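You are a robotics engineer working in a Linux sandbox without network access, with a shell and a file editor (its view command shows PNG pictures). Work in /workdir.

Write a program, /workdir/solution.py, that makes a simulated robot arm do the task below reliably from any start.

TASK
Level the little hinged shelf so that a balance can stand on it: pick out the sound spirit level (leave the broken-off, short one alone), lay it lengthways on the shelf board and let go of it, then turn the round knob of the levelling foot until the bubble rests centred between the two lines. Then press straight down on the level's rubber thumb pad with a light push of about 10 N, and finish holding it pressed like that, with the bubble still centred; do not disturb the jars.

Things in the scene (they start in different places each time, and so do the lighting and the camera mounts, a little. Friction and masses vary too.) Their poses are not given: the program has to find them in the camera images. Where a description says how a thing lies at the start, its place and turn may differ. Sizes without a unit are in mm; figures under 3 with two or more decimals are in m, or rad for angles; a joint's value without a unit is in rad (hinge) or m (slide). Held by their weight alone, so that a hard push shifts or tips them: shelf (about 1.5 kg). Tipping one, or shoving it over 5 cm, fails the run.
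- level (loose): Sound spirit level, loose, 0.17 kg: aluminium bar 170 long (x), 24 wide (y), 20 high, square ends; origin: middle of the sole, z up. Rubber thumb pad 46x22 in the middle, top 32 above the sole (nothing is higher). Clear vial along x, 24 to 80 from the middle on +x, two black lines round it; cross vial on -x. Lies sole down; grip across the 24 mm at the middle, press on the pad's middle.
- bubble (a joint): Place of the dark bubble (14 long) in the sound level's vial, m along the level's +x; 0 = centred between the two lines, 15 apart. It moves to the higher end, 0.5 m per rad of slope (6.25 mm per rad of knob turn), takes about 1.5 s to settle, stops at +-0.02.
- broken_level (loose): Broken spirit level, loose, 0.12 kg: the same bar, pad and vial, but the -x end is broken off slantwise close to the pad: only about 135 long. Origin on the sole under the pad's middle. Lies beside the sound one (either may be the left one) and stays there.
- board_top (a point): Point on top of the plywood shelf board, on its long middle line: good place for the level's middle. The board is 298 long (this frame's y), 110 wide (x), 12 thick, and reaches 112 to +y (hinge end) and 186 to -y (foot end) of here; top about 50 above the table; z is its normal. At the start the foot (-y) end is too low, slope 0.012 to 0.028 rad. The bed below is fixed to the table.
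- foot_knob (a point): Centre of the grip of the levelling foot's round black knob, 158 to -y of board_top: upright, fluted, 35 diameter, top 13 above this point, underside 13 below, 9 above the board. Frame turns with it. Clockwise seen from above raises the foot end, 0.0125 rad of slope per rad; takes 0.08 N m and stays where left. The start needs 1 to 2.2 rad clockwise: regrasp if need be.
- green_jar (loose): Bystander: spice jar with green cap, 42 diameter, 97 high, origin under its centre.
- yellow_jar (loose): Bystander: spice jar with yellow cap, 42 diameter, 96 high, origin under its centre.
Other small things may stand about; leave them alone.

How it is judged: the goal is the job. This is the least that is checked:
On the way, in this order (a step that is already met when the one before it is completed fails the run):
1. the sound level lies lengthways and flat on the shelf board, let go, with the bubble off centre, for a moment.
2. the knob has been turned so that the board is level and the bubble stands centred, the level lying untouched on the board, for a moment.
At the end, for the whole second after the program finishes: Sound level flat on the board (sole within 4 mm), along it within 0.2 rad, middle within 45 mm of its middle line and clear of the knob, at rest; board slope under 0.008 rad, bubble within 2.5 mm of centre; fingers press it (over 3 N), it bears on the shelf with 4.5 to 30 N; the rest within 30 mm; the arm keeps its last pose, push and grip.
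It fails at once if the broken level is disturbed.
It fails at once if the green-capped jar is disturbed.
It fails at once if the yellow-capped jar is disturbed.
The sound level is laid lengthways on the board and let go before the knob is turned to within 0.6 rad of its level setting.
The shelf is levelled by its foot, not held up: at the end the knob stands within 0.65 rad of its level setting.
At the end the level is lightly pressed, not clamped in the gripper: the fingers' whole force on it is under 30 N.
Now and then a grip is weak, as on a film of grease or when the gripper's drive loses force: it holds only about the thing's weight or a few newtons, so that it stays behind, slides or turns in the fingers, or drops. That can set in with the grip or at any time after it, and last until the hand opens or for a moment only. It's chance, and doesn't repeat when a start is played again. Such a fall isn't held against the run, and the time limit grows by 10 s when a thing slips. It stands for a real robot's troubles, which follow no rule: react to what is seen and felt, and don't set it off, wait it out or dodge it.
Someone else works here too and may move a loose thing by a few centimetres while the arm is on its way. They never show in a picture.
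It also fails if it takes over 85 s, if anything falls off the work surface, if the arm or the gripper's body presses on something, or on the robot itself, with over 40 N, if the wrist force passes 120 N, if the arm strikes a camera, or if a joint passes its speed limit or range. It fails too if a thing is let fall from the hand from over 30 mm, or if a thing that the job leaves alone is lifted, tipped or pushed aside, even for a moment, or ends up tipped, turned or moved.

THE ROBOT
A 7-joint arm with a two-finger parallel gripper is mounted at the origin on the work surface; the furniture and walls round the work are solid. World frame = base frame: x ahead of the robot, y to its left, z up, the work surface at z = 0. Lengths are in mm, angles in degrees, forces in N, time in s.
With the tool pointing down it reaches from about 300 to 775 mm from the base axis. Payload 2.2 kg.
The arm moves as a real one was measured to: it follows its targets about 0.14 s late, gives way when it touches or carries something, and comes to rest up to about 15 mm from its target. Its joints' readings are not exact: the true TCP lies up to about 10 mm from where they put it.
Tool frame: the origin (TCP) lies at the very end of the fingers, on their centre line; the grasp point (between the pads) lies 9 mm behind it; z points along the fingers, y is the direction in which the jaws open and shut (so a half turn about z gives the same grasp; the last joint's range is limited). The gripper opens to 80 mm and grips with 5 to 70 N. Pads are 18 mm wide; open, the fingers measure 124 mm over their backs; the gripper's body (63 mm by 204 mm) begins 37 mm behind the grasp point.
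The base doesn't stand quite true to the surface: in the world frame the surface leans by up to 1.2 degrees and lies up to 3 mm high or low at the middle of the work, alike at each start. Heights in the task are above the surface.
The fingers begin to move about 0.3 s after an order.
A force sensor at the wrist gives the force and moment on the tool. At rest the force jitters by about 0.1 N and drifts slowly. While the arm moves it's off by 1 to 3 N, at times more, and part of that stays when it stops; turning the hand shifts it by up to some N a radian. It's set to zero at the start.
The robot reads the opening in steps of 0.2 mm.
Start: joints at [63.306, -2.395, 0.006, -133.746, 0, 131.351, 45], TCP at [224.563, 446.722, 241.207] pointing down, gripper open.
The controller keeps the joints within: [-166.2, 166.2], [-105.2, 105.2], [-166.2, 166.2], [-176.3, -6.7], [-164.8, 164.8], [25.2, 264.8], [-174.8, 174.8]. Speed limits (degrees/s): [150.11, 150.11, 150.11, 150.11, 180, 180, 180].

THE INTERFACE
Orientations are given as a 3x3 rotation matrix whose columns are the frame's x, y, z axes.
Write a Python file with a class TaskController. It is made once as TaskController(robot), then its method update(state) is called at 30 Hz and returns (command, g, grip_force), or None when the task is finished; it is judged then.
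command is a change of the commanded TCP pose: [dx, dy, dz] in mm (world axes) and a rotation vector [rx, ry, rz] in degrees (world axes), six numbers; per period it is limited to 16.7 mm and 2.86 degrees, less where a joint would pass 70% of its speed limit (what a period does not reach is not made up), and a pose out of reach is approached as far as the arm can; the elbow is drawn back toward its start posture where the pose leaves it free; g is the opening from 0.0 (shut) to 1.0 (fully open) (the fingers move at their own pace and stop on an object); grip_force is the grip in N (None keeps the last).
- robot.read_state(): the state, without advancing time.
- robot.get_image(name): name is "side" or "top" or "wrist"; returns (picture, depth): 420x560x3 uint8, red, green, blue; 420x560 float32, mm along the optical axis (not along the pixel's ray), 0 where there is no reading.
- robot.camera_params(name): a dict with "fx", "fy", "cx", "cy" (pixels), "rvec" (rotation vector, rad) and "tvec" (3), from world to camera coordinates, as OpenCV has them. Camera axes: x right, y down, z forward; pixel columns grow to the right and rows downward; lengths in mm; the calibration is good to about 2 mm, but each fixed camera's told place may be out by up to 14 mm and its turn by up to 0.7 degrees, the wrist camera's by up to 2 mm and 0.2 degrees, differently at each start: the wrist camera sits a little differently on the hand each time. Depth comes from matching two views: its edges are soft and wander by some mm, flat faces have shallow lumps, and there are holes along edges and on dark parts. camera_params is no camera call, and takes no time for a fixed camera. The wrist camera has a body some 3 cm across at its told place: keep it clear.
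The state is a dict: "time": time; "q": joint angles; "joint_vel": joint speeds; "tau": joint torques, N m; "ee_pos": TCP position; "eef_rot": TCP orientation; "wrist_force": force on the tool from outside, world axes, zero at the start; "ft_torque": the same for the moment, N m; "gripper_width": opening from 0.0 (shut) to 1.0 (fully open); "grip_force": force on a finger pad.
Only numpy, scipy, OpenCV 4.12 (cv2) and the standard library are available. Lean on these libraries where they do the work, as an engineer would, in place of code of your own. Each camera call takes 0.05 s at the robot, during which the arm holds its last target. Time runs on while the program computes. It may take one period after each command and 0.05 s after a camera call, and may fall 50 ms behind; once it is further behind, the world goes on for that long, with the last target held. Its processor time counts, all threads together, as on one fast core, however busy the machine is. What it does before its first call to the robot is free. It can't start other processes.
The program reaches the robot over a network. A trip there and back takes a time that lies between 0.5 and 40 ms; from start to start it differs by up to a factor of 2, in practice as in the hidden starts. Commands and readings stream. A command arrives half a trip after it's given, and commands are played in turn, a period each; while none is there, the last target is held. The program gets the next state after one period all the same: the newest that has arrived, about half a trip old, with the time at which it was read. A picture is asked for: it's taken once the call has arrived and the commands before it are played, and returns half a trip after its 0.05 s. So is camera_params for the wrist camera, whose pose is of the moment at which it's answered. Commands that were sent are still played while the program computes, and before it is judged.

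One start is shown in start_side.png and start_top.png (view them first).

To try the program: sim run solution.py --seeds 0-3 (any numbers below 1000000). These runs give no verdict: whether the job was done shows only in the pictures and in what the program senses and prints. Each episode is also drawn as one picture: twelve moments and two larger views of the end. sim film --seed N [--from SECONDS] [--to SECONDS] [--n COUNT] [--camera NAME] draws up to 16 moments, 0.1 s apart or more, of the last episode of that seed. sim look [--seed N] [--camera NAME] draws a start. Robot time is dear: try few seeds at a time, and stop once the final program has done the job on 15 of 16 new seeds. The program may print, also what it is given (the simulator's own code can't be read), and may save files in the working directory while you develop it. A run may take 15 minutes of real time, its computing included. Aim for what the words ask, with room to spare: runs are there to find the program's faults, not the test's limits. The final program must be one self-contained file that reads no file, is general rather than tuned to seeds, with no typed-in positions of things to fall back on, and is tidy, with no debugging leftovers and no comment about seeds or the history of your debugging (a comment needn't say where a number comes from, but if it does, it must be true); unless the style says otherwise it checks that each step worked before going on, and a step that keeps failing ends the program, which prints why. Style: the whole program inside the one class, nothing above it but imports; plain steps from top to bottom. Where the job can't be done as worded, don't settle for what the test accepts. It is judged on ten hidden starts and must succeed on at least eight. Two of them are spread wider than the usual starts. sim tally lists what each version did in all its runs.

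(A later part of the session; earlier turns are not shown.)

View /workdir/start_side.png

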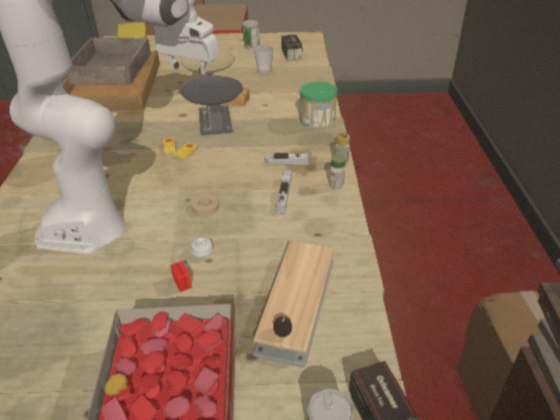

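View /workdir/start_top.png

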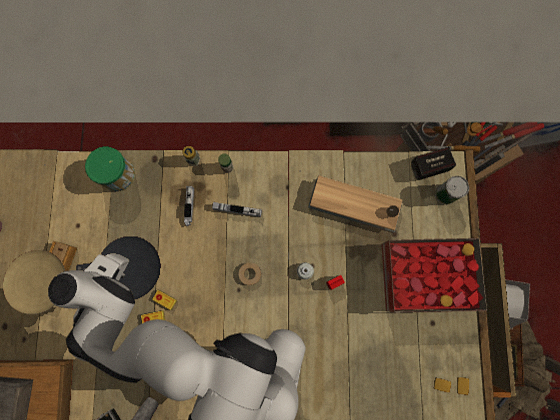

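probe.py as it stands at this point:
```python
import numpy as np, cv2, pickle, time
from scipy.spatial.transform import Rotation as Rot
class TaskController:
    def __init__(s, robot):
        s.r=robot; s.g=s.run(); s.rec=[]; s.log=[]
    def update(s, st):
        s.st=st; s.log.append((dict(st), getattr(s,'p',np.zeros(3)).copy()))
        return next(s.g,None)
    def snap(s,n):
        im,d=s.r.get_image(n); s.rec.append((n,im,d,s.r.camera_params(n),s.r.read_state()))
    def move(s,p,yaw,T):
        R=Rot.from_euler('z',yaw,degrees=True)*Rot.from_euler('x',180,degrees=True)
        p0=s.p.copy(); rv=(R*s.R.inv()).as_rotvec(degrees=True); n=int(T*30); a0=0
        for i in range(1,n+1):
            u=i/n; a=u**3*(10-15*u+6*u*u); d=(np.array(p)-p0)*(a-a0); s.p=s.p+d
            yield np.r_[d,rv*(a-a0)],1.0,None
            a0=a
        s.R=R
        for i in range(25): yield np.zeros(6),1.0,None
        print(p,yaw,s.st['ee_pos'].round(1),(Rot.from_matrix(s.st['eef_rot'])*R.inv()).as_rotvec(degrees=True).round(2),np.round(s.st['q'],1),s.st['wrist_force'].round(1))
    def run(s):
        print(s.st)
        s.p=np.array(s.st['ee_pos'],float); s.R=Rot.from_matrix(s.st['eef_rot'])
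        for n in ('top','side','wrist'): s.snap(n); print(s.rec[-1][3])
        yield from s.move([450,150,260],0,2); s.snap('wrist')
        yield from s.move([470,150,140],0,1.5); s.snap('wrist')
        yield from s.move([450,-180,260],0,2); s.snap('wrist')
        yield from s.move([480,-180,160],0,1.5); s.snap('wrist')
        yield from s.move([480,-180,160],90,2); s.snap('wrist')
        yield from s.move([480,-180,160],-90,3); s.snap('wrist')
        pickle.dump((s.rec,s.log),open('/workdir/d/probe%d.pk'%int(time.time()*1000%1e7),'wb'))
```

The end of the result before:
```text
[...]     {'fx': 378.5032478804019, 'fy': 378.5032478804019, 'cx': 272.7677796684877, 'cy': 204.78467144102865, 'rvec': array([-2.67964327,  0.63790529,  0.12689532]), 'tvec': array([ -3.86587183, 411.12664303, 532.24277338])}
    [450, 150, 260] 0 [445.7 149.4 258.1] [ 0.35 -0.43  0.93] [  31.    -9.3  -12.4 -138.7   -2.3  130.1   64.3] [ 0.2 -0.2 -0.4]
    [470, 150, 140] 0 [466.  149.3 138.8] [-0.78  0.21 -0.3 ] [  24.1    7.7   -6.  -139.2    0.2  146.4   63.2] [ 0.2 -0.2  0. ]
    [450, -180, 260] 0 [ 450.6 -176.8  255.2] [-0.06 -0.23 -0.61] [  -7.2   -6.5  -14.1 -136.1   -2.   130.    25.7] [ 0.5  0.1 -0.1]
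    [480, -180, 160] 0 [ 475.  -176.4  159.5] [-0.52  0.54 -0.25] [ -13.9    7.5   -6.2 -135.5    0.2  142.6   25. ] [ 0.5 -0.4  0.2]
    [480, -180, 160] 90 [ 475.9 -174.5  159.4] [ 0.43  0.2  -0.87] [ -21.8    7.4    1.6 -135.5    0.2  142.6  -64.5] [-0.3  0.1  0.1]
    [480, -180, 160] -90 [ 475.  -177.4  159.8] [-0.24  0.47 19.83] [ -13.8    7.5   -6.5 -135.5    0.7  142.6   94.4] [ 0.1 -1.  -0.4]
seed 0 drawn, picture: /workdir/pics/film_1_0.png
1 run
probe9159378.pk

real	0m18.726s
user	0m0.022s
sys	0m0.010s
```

```bash
cd /workdir; cat > v.py <<'E'
import pickle,cv2,numpy as np,glob
from scipy.spatial.transform import Rotation as Rot
rec,log=pickle.load(open(glob.glob('d/probe*')[0],'rb'))
def cloud(d,c):
    v,u=np.mgrid[:420,:560]
    P=np.dstack([(u-c['cx'])/c['fx']*d,(v-c['cy'])/c['fy']*d,d])
    R=Rot.from_rotvec(c['rvec']).as_matrix()
    return (P-c['tvec'])@R
rows=[]
for n,im,d,c,st in rec:
    P=cloud(d,c); h=cv2.applyColorMap(np.clip((P[...,2]+20)*2.2,0,255).astype('u1'),cv2.COLORMAP_TURBO); h[d==0]=0
    rows.append(np.hstack([im[...,::-1],h]))
    R=Rot.from_rotvec(c['rvec']).as_matrix(); C=-R.T@c['tvec']
    print(n,C.round(1), st['eef_rot'].T@(C-st['ee_pos']), (st['eef_rot'].T@R.T).round(3).tolist())
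cv2.imwrite('m.png',np.vstack([rows[i] for i in (0,1,3)]))
cv2.imwrite('m2.png',np.vstack([rows[i] for i in (4,5,6)]))
E
python3 v.py
```

View /workdir/m.png

View /workdir/m2.png

```text
top [ 2.5370e+02 -1.0000e-01  1.4676e+03] [ -386.21008683   226.59379809 -1226.33081976] [[-0.898, -0.434, 0.079], [0.441, -0.882, 0.167], [-0.003, 0.185, 0.983]]
side [  493.1 -1051.6   885.7] [-1217.74760509   913.27116464  -644.50499623] [[0.428, -0.575, 0.697], [0.903, 0.242, -0.355], [0.035, 0.782, 0.623]]
wrist [266.5 519.9 333.1] [ 84.06809429   4.24928853 -91.9116099 ] [[-0.001, -0.923, -0.385], [1.0, -0.001, 0.0], [-0.001, -0.385, 0.923]]
wrist [529.2 145.9 350.7] [ 84.07389481   4.24820285 -91.923897  ] [[-0.001, -0.923, -0.385], [1.0, -0.001, 0.0], [-0.0, -0.385, 0.923]]
wrist [550.4 145.8 230.5] [ 84.0676005    4.23992723 -91.91750354] [[-0.001, -0.923, -0.385], [1.0, -0.001, 0.0], [-0.001, -0.385, 0.923]]
wrist [ 534.2 -181.8  347.4] [ 84.07795999   4.25215243 -91.91616302] [[-0.001, -0.923, -0.385], [1.0, -0.001, 0.0], [-0.0, -0.385, 0.923]]
wrist [ 559.9 -180.2  250.7] [ 84.0697617    4.25195292 -91.91924511] [[-0.001, -0.923, -0.385], [1.0, -0.001, 0.0], [-0.001, -0.385, 0.923]]
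wrist [481.7 -91.2 251.9] [ 84.0753427    4.2538511  -91.91965476] [[-0.001, -0.923, -0.385], [1.0, -0.001, 0.0], [-0.001, -0.385, 0.923]]
wrist [ 500.2 -257.3  251.9] [ 84.06978081   4.25282386 -91.91361878] [[-0.001, -0.923, -0.385], [1.0, -0.001, 0.0], [-0.001, -0.385, 0.923]]
```

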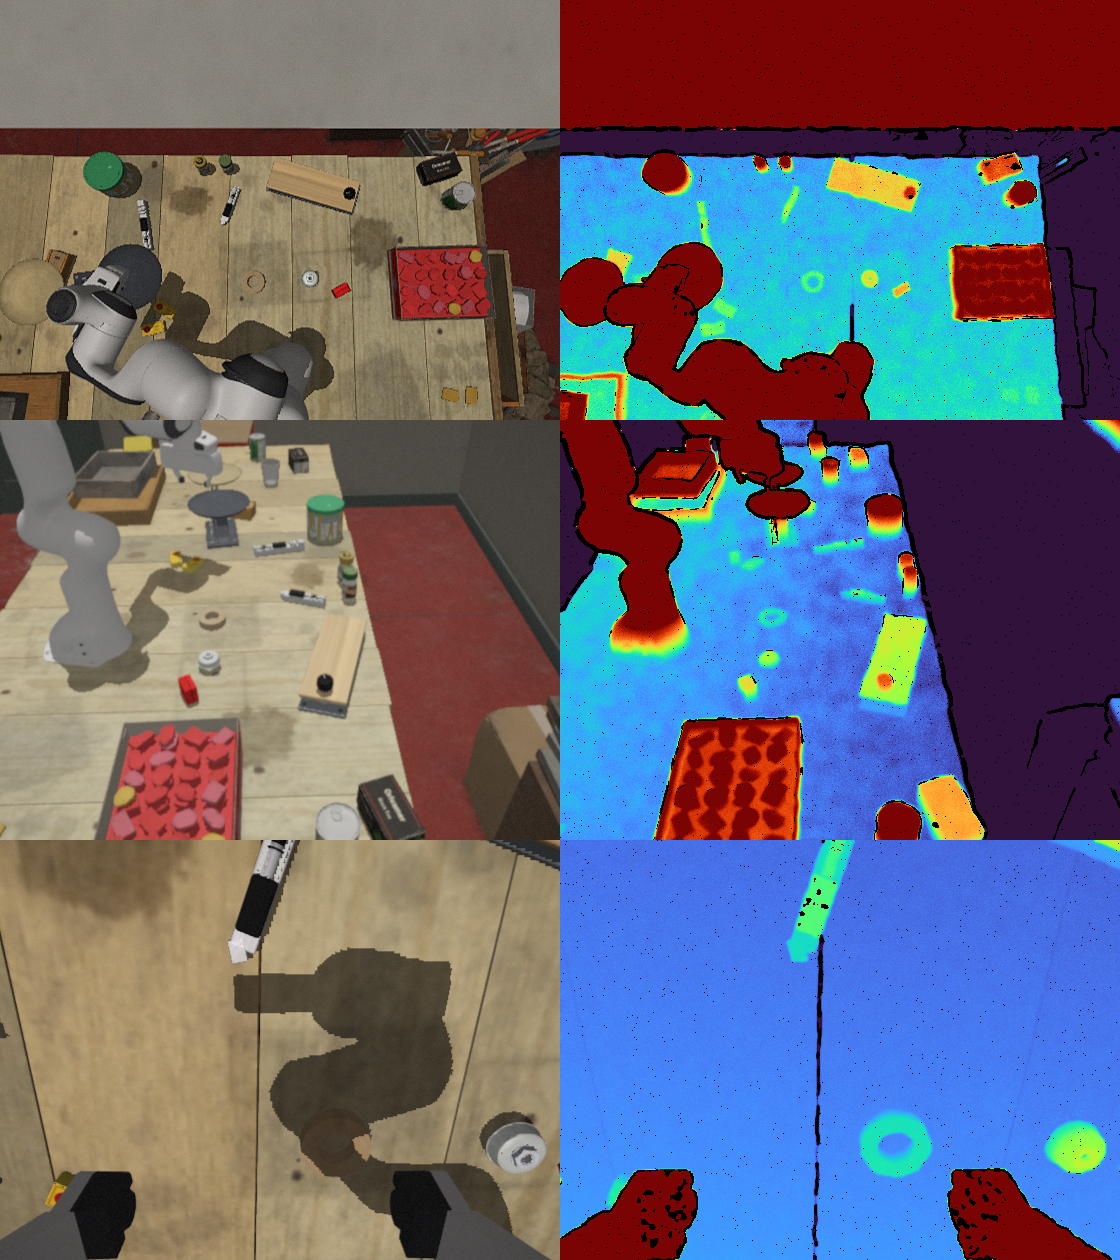

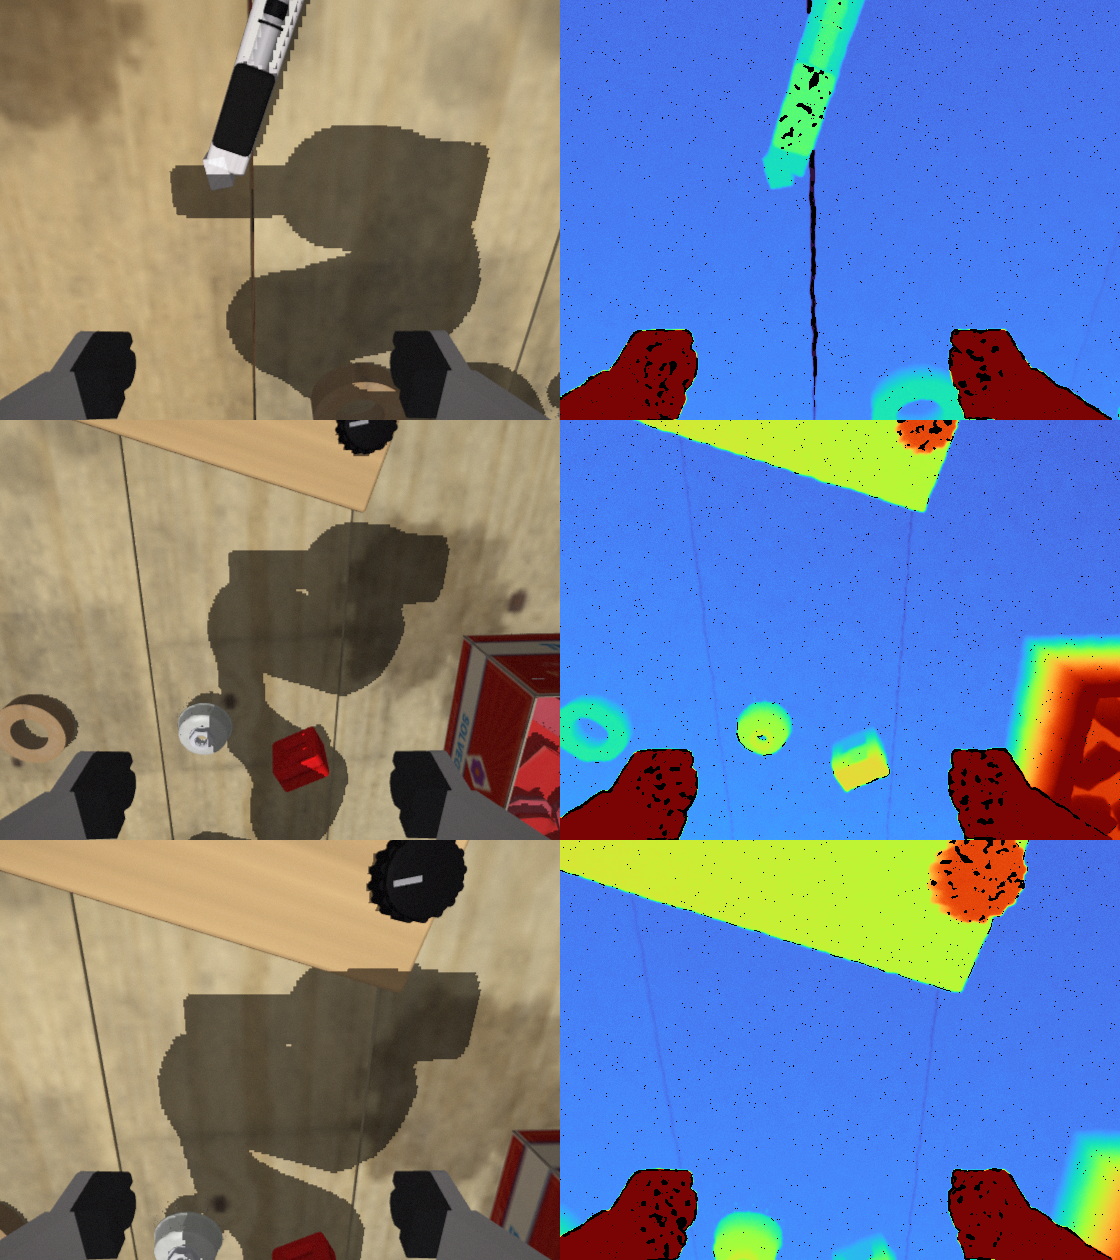

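```bash
cd /workdir; cat >> v.py <<'E'
n,im,d,c,st=rec[0]; P=cloud(d,c)
for nm,(u,v) in dict(wall=(280,60),wall2=(280,125),pan=(140,280),tub=(103,172),box=(440,280),box2=(393,250),box3=(393,300),knob=(349,192),jar=(226,160),jar2=(200,161),lev=(145,225),lev2=(230,207),edge=(300,158),blk=(440,165),can=(462,193),t=(200,250)).items(): print(nm,P[v,u].round())
for n,im,d,c,st in rec:
    P=cloud(d,c)[d>0]; m=(abs(P[:,2])<25)&(P[:,0]>250)&(P[:,0]<700)&(abs(P[:,1])<500); Q=P[m]
    if len(Q)<100: continue
    A=np.c_[Q[:,0]-500,Q[:,1],np.ones(len(Q))];k=np.ones(len(Q),bool)
    for t in (8,5,4,3): w=np.linalg.lstsq(A[k],Q[k,2],rcond=None)[0]; r=Q[:,2]-A@w;k=abs(r)<t
    print(n,w.round(4),r[k].std())
for st,p in log[::5][:60]: print(round(st['time'],2),p.round(1),(st['ee_pos']-p).round(1),st['wrist_force'].round(1))
E
python3 v.py | tail -n +10
cat > probe2.py <<'E'
import pickle,time
class TaskController:
    def __init__(s,r): s.r=r
    def update(s,st):
        pickle.dump([(n,*s.r.get_image(n),s.r.camera_params(n),st) for n in ('top','side')],open('/workdir/d/top%d.pk'%int(time.time()*1000),'wb'))
E
sim run probe2.py --seeds 1-8 | grep seed
```

```text
wall [ 336.   -2. 1323.]
wall2 [ 317.   -2. 1308.]
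pan [291. 399. 190.]
tub [636. 555. 123.]
box [ 285. -508.   94.]
box2 [ 380. -368.   91.]
box3 [ 224. -369.   49.]
knob [ 571. -236.   88.]
jar [678. 164. 105.]
jar2 [675. 248. 106.]
lev [478. 442.  26.]
lev2 [534. 156.  41.]
edge [714. -83.   4.]
blk [ 664. -547.   72.]
can [ 559. -595.  110.]
t [394. 258.  12.]
top [-1.3400e-02 -6.0000e-04  8.1231e+00] 1.65660026204555
side [-0.0191  0.0044 -4.1912] 1.5528471869158258
wrist [-0.025  -0.0062 -5.7164] 0.7192375024979656
wrist [-1.7500e-02  4.1000e-03 -4.6796e+00] 0.7963213554166061
wrist [-1.5800e-02  1.8000e-03 -3.6517e+00] 0.6798023726178531
wrist [-0.014   0.0064 -1.9574] 0.797609433015197
wrist [-0.0142  0.004  -1.9966] 0.6997105517152538
wrist [-1.7000e-02  1.2000e-03 -2.6825e+00] 0.6852299018851722
wrist [-0.0123  0.0025 -2.2477] 0.6866442063734146
0.0 [0. 0. 0.] [224.9 446.8 241.2] [0. 0. 0.]
0.33 [226.  445.2 241.3] [-1.1  1.5 -0.1] [-0.2  0.   0.1]
0.49 [232.9 436.2 241.9] [-5.6  9.2 -0.8] [-0.5  0.5 -0.1]
0.66 [248.2 416.  243.2] [-11.7  22.3  -4.1] [-1.   1.   0.2]
0.82 [272.1 384.5 245.2] [-16.1  35.2  -9.1] [-1.2  0.7 -0.1]
0.99 [302.9 343.9 247.7] [-18.4  43.6 -10.5] [-0.3  1.2 -0.7]
1.16 [337.4 298.4 250.6] [-18.6  46.1  -9.5] [ 0.2  0.5 -0. ]
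1.32 [372.  252.9 253.5] [-17.8  43.   -8.3] [-0.6  0.  -0.3]
1.49 [402.8 212.3 256.1] [-15.9  36.1  -7.5] [1.  0.3 0.2]
1.66 [426.7 180.7 258.1] [-15.3  25.7  -9. ] [ 0.7 -0.5 -0.1]
1.82 [442.  160.5 259.3] [-13.   15.2  -6.7] [ 0.8 -0.7 -0. ]
1.99 [448.9 151.5 259.9] [-9.2  6.2 -2.7] [ 0.7 -0.4 -0.1]
2.16 [450. 150. 260.] [-5.4  0.1 -1.1] [ 0.2 -0.3 -0.5]
2.33 [450. 150. 260.] [-4.5 -0.7 -1.6] [ 0.  -0.  -0.2]
2.49 [450. 150. 260.] [-4.6  0.1 -2.1] [-0.  -0.2 -0.7]
2.66 [450. 150. 260.] [-4.5  0.  -2.1] [ 0.2 -0.1 -0.3]
2.83 [450. 150. 260.] [-4.4 -0.4 -1.9] [ 0.2 -0.2 -0.3]
2.99 [450. 150. 260.] [-4.3 -0.6 -1.9] [ 0.2 -0.2 -0.4]
3.22 [450.2 150.  258.6] [-4.4 -0.9 -0.5] [ 0.5 -0.3 -0.2]
3.38 [451.5 150.  250.8] [-5.9 -1.3  5.7] [ 0.2 -0.3 -0. ]
3.55 [454.2 150.  234.8] [-7.1 -1.8 15.4] [-0.  -0.3 -0. ]
3.72 [457.9 150.  212.4] [-5.8 -1.1 23.3] [ 0.1 -0.3  0.1]
3.88 [462.1 150.  187.6] [-4.9 -0.2 24.9] [ 0.8 -0.3 -0. ]
4.05 [465.8 150.  165.2] [-4.6  0.2 21.3] [ 0.3 -0.  -0.3]
4.22 [468.5 150.  149.2] [-4.1 -0.1 14.1] [ 0.8 -0.5 -0.1]
4.38 [469.8 150.  141.4] [-4.1 -0.8  5.6] [-0.4 -0.1 -0.9]
4.55 [470. 150. 140.] [-4.  -1.2 -0.3] [ 0.4 -0.  -0.3]
4.72 [470. 150. 140.] [-3.9 -1.1 -1.1] [ 0.1 -0.2  0.2]
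4.88 [470. 150. 140.] [-3.9 -1.  -1.1] [ 0.  -0.2 -0. ]
5.05 [470. 150. 140.] [-3.9 -0.9 -1.1] [-0.  -0.2 -0. ]
5.22 [470. 150. 140.] [-3.9 -0.8 -1.2] [ 0.  -0.4  0.1]
5.38 [470. 150. 140.] [-4.  -0.7 -1.2] [ 0.2 -0.2  0. ]
5.6 [469.9 148.3 140.6] [-3.9  0.9 -1.8] [-0.1 -0.3 -0. ]
5.77 [469.3 138.3 144.3] [-2.5  8.7 -5.5] [ 0.2  0.1 -0.1]
5.93 [467.9 115.8 152.4] [  1.9  21.5 -13.4] [ 0.5  0.7 -0.2]
6.1 [465.8  80.7 165.2] [  9.4  33.9 -21.1] [ 0.6  1.4 -0.4]
6.27 [463.1  35.6 181.6] [ 14.2  40.7 -24.6] [-0.4  0.  -0.6]
6.43 [460. -15. 200.] [ 15.5  42.9 -24.4] [-0.   0.  -0.7]
6.6 [456.9 -65.6 218.4] [ 14.1  40.4 -22.2] [ 0.3 -0.9 -0.1]
6.77 [ 454.2 -110.7  234.8] [  8.4  35.4 -20.9] [ 0.  -1.1 -0.6]
6.93 [ 452.1 -145.8  247.6] [  3.8  28.3 -18.1] [ 0.  -0.6  0.6]
7.1 [ 450.7 -168.3  255.7] [  2.4  19.2 -13.8] [ 0.3 -0.5  0.5]
7.27 [ 450.1 -178.3  259.4] [ 1.5 10.3 -9.2] [ 0.  -0.3  0.1]
7.43 [ 450. -180.  260.] [ 0.7  3.7 -6.2] [ 0.3 -0.7 -0.1]
7.6 [ 450. -180.  260.] [ 0.6  3.1 -5.7] [ 0.6 -0.2 -0.3]
7.77 [ 450. -180.  260.] [ 0.9  4.  -5.4] [ 0.7  0.1 -0.3]
7.93 [ 450. -180.  260.] [ 0.9  3.9 -5.2] [ 0.8  0.2 -0.3]
8.1 [ 450. -180.  260.] [ 0.7  3.5 -5. ] [ 0.8  0.3 -0.1]
8.27 [ 450. -180.  260.] [ 0.6  3.2 -4.8] [ 0.5  0.1 -0.1]
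8.49 [ 450.3 -180.   258.8] [ 0.1  3.  -3.5] [ 0.5 -0.1 -0.1]
8.66 [ 452.3 -180.   252.4] [-1.8  3.1  3.1] [ 0.3 -0.3 -0. ]
8.82 [ 456.3 -180.   239. ] [-5.5  3.3 13.3] [-0.1  0.1 -0.1]
8.99 [ 461.9 -180.   220.3] [-7.   2.7 20.5] [-0.1 -0.7  1.2]
9.16 [ 468.1 -180.   199.7] [-7.2  2.7 21.5] [0.6 0.  0.2]
9.32 [ 473.7 -180.   181. ] [-7.5  3.1 17.5] [ 0.7  0.  -0.3]
9.49 [ 477.7 -180.   167.6] [-8.   3.7 10.8] [ 0.1 -0.1 -0.4]
9.66 [ 479.7 -180.   161.2] [-7.9  4.1  3.8] [ 0.4 -0.8 -0.3]
9.82 [ 480. -180.  160.] [-6.5  3.9 -0.5] [ 0.6 -0.4 -0.3]
9.99 [ 480. -180.  160.] [-5.6  3.5 -0.7] [ 0.1 -0.4  0.2]
10.16 [ 480. -180.  160.] [-5.1  3.3 -0.4] [ 0.3 -0.1  0.2]
seed 1: ran (1.41 s)
seed 2: ran (1.4 s)
seed 3: ran (1.41 s)
seed 4: ran (1.4 s)
seed 5: ran (1.41 s)
seed 6: ran (1.41 s)
seed 7: ran (1.4 s)
seed 8: ran (1.4 s)
```

```bash
cd /workdir; cat > v2.py <<'E'
import pickle,cv2,numpy as np,glob
from scipy.spatial.transform import Rotation as Rot
def cloud(d,c):
    v,u=np.mgrid[:420,:560]
    P=np.dstack([(u-c['cx'])/c['fx']*d,(v-c['cy'])/c['fy']*d,d])
    R=Rot.from_rotvec(c['rvec']).as_matrix()
    return (P-c['tvec'])@R
recs=[pickle.load(open(glob.glob('d/probe*')[0],'rb'))[0]]+[pickle.load(open(f,'rb')) for f in sorted(glob.glob('d/top*'))]
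out=[]
for rec in recs:
    n,im,d,c,st=rec[0]
    P=cloud(d,c);Q=P[d>0]; Q=Q[(abs(Q[:,2])<35)&(Q[:,0]>250)&(Q[:,0]<700)&(abs(Q[:,1])<500)]
    A=np.c_[Q[:,:2],np.ones(len(Q))];k=np.ones(len(Q),bool)
    for t in (10,6,4,3): w=np.linalg.lstsq(A[k],Q[k,2],rcond=None)[0]; r=Q[:,2]-A@w;k=abs(r)<t
    H=P[...,2]-P[...,:2]@w[:2]-w[2]; H[d==0]=-50
    m=((H>9)&(H<42)&(P[...,0]>250)).astype('u1'); m&=1-cv2.dilate((H>42).astype('u1'),np.ones((5,5),'u1'))
    nl,L=cv2.connectedComponents(m)
    for i in range(1,nl):
        q=P[L==i][:,:2].astype('f4')
        if len(q)>120: r=cv2.minAreaRect(q); print('  ',np.round(r[0]),np.round(r[1]),round(r[2]),len(q),np.percentile(H[L==i],[50,90]).round())
    print()
    h=cv2.applyColorMap(np.clip((H+10)*3,0,255).astype('u1'),cv2.COLORMAP_TURBO)
    out.append(cv2.resize(np.vstack([im[130:280,60:420,::-1],h[130:280,60:420]]),None,fx=1.6,fy=1.6))
cv2.imwrite('m.png',np.vstack([np.hstack(out[k:k+3]) for k in (0,3,6)]))
E
python3 v2.py
```

View /workdir/m.png

```text
   [549. 161.] [ 37. 136.] 65 314 [23. 32.]
   [489. 452.] [159.  37.] 12 348 [22. 30.]
   [ 297. -105.] [60. 60.] 69 126 [24. 36.]
   [289.  83.] [72. 71.] 89 281 [15. 20.]

   [595. 320.] [186.  38.] 46 416 [24. 33.]
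   [497. 195.] [ 36. 141.] 78 290 [22. 32.]
   [291.  84.] [76. 74.] 19 296 [15. 21.]

   [498. 310.] [178.  32.] 16 390 [23. 31.]
   [459. 217.] [145.  31.] 19 325 [24. 33.]
   [281.  98.] [76. 59.] 89 260 [17. 22.]

   [500. 135.] [ 34. 137.] 76 304 [24. 33.]
   [534. 290.] [185.  37.] 87 421 [25. 34.]
   [ 291. -118.] [54. 64.] 44 171 [26. 37.]
   [283.  72.] [77. 63.] 89 258 [16. 21.]

   [549. 168.] [ 37. 108.] 79 165 [22. 31.]
   [513. 321.] [ 40. 176.] 64 443 [23. 32.]
   [ 280. -100.] [56. 56.] 85 154 [26. 35.]
   [281.  87.] [80. 62.] 86 273 [16. 22.]

   [554. 102.] [ 36. 175.] 27 372 [22. 30.]
   [466. 316.] [144.  34.] 0 320 [22. 30.]
   [ 291. -105.] [62. 64.] 28 148 [23. 35.]
   [285.  80.] [81. 70.] 89 307 [16. 21.]

   [505. 181.] [ 37. 138.] 76 300 [21. 31.]
   [513. 417.] [175.  35.] 67 422 [23. 32.]
   [290.  83.] [82. 75.] 89 348 [17. 22.]
   [ 296. -107.] [60. 59.] 89 198 [29. 38.]

   [525. 310.] [136.  33.] 32 289 [22. 31.]
   [541.  78.] [ 38. 171.] 29 384 [22. 31.]
   [286.  74.] [70. 74.] 1 275 [16. 21.]
   [ 292. -109.] [54. 55.] 61 123 [26. 37.]

   [449. 134.] [ 33. 179.] 48 367 [22. 31.]
   [460. 297.] [ 35. 139.] 80 333 [21. 31.]
   [288.  79.] [75. 77.] 0 293 [17. 23.]
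```

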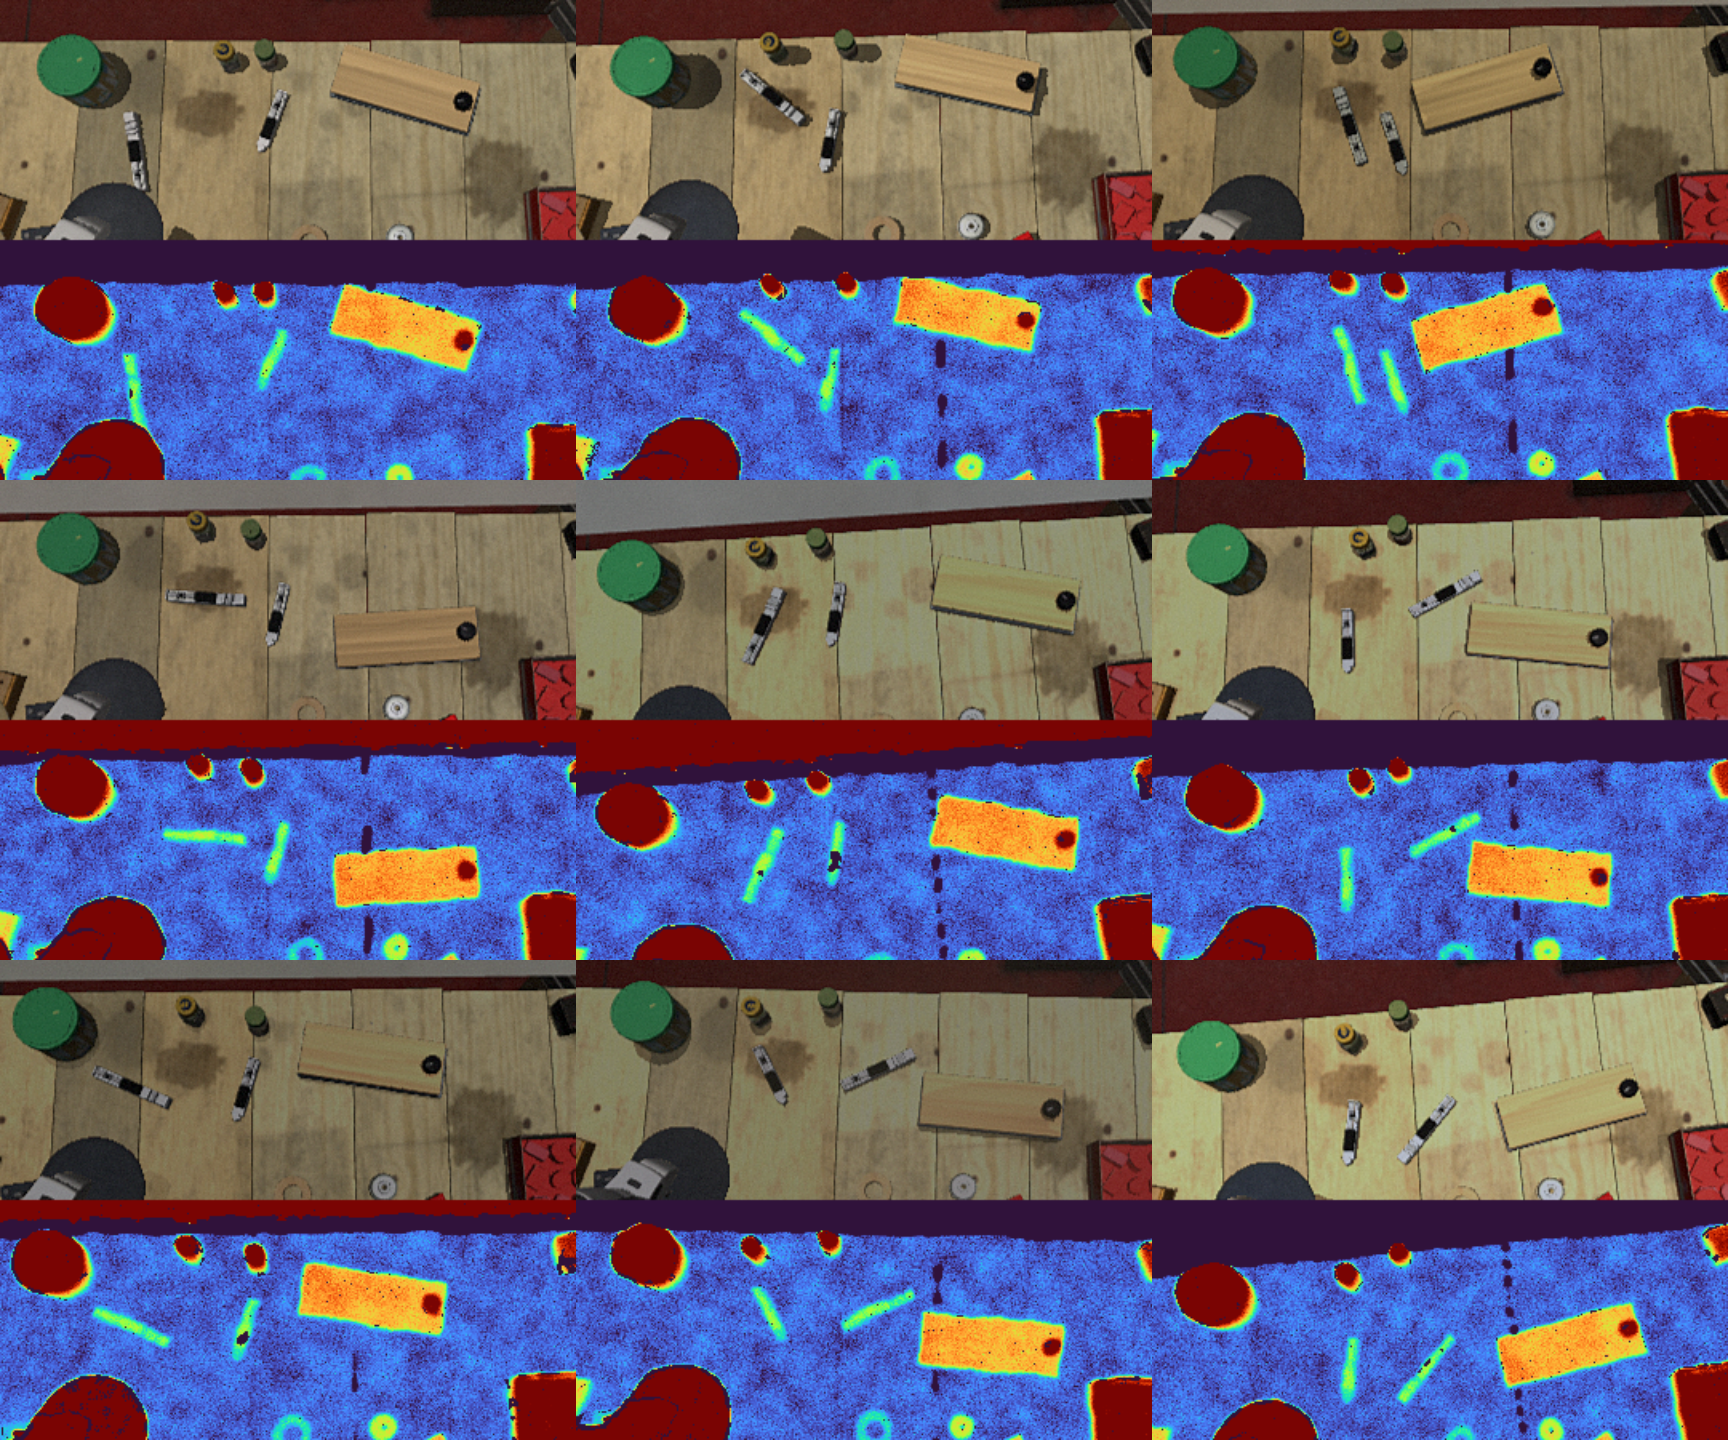

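```bash
cd /workdir; python3 - <<'E'
s=open('probe.py').read()
s=s.replace("def move(s,p,yaw,T):","def move(s,p,yaw,T,pitch=0,g=1.0):").replace("Rot.from_euler('x',180,degrees=True)","Rot.from_euler('y',-pitch,degrees=True)*Rot.from_euler('x',180,degrees=True)").replace("1.0,None","g,None").replace("range(25)","range(15)")
i=s.index("        for n in ('top'"); j=s.index("        pickle.dump")
s=s[:i]+'''        s.snap('top')
        yield from s.move([560,-120,290],0,2.5,22); s.snap('wrist')
        yield from s.move([550,320,270],0,2,22); s.snap('wrist')
        yield from s.move([595,320,130],50,1.5); s.snap('wrist')
        yield from s.move([595,320,75],50,1); s.snap('wrist')
        yield from s.move([595,320,130],50,1);
        yield from s.move([600,-100,130],0,2,0,0.0); s.snap('wrist')
        f0=s.st['wrist_force'].copy()
        for i in range(300):
            f=s.st['wrist_force']-f0
            if f[2]>1 or i%20==0: print(round(s.st['time'],2),s.p.round(1),s.st['ee_pos'].round(2),f.round(1))
            if f[2]>9: break
            d=-1.5 if s.p[2]>75 else -0.4
            s.p[2]+=d
            yield np.r_[0,0,d,0,0,0],0.0,None
        for i in range(20):
            print(s.p.round(1),s.st['ee_pos'].round(2),(s.st['wrist_force']-f0).round(1))
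            yield np.zeros(6),0.0,None
        s.snap('wrist')
'''+s[j:].replace('d/probe','d/close')
open('probe3.py','w').write(s)
E
sim run probe3.py --seeds 1 | tail -n +8; sed -e "s/d\/probe/d\/close/" v.py | head -15 > v3.py; cat >> v3.py <<'E'
I=[r[1][...,::-1] for r in rec]
cv2.imwrite('m.png',np.vstack([np.hstack(rows[1:3]),np.hstack(rows[3:5]),np.hstack(rows[5:7])]))
cv2.imwrite('m2.png',cv2.resize(np.hstack([I[3][:,180:380],I[4][:,180:380]]),None,fx=3,fy=3,interpolation=cv2.INTER_CUBIC))
E
python3 v3.py >/dev/null
```

View /workdir/m.png

View /workdir/m2.png

```text
           [ 8.93214043e-01, -4.49631708e-01, -3.88378063e-05],
           [-5.37897516e-05, -2.04788832e-05, -9.99999998e-01]]), 'wrist_force': array([0., 0., 0.]), 'ft_torque': array([ 0.0021344 , -0.00488341,  0.00144481]), 'grip_force': 0.0, 'gripper_width': 1.000086956521739}
    [560, -120, 290] 0 [ 554.3 -116.2  288.5] [ 0.04  0.47 -0.25] [  13.8   -3.9  -26.1 -134.9    6.   152.3   27.9] [-0.5  0.3 -0.2]
    [550, 320, 270] 0 [546.7 316.5 267.1] [0.47 0.38 0.64] [  27.3    9.4    4.2 -120.5  -20.9  147.2   91.7] [-0.4  0.2  0.3]
    [595, 320, 130] 50 [593.2 316.5 127.3] [-0.3  -0.58 -0.49] [ 20.9  34.6   8.3 -98.7  -7.2 133.2  28.1] [-0.4 -0.   0.3]
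    [595, 320, 75] 50 [591.5 315.6  73.7] [-0.56  0.1  -0.47] [ 24.3  39.8   4.3 -98.2  -4.7 137.5  26.6] [0.1 0.1 0.1]
    [595, 320, 130] 50 [598.6 319.4 124.1] [-0.26 -0.55 -0.48] [ 25.8  35.6   2.7 -97.1  -2.8 133.   25.4] [ 0.3  0.1 -0. ]
    [600, -100, 130] 0 [598.6 -98.3 123.2] [-0.2   0.59  0.91] [   0.6   25.7  -10.2 -114.4    6.3  139.1   30.7] [-0.1  0.4  0.2]
    13.27 [ 600. -100.  130.] [598.56 -98.3  123.2 ] [0. 0. 0.]
    13.99 [ 600. -100.  100.] [599.6  -97.44 107.7 ] [ 0.4 -0.3  0. ]
    14.66 [ 600.  -100.    73.3] [598.31 -97.45  77.44] [-2.1  0.9  9.1]
    [ 600.  -100.    73.3] [598.31 -97.45  77.44] [-2.1  0.9  9.1]
    [ 600.  -100.    73.3] [598.55 -97.43  77.33] [-4.7  0.5  8.9]
    [ 600.  -100.    73.3] [598.63 -97.46  77.54] [-3.3  0.5  6.4]
    [ 600.  -100.    73.3] [598.63 -97.45  77.53] [-3.2  0.7  6.7]
    [ 600.  -100.    73.3] [598.61 -97.44  77.5 ] [-3.2  0.4  6.9]
    [ 600.  -100.    73.3] [598.6  -97.45  77.48] [-3.1  0.4  7.3]
    [ 600.  -100.    73.3] [598.58 -97.44  77.45] [-3.1  0.5  7.5]
    [ 600.  -100.    73.3] [598.58 -97.43  77.43] [-3.   0.6  7.5]
    [ 600.  -100.    73.3] [598.57 -97.43  77.43] [-3.1  0.4  7.6]
    [ 600.  -100.    73.3] [598.56 -97.44  77.43] [-3.   0.6  7.4]
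    [ 600.  -100.    73.3] [598.57 -97.43  77.43] [-3.   0.7  7.5]
    [ 600.  -100.    73.3] [598.56 -97.43  77.42] [-3.   0.4  7.5]
    [ 600.  -100.    73.3] [598.56 -97.42  77.42] [-2.8  0.5  7.4]
    [ 600.  -100.    73.3] [598.55 -97.43  77.42] [-3.   0.4  7.6]
    [ 600.  -100.    73.3] [598.55 -97.43  77.41] [-3.   0.5  7.6]
    [ 600.  -100.    73.3] [598.55 -97.44  77.42] [-2.9  0.6  7.5]
    [ 600.  -100.    73.3] [598.55 -97.43  77.41] [-3.   0.4  7.4]
    [ 600.  -100.    73.3] [598.54 -97.43  77.4 ] [-2.9  0.5  7.5]
    [ 600.  -100.    73.3] [598.55 -97.42  77.41] [-2.9  0.5  7.3]
    [ 600.  -100.    73.3] [598.55 -97.43  77.41] [-2.9  0.4  7.5]
seed 1 drawn, picture: /workdir/pics/film_10_1.png
1 run
```

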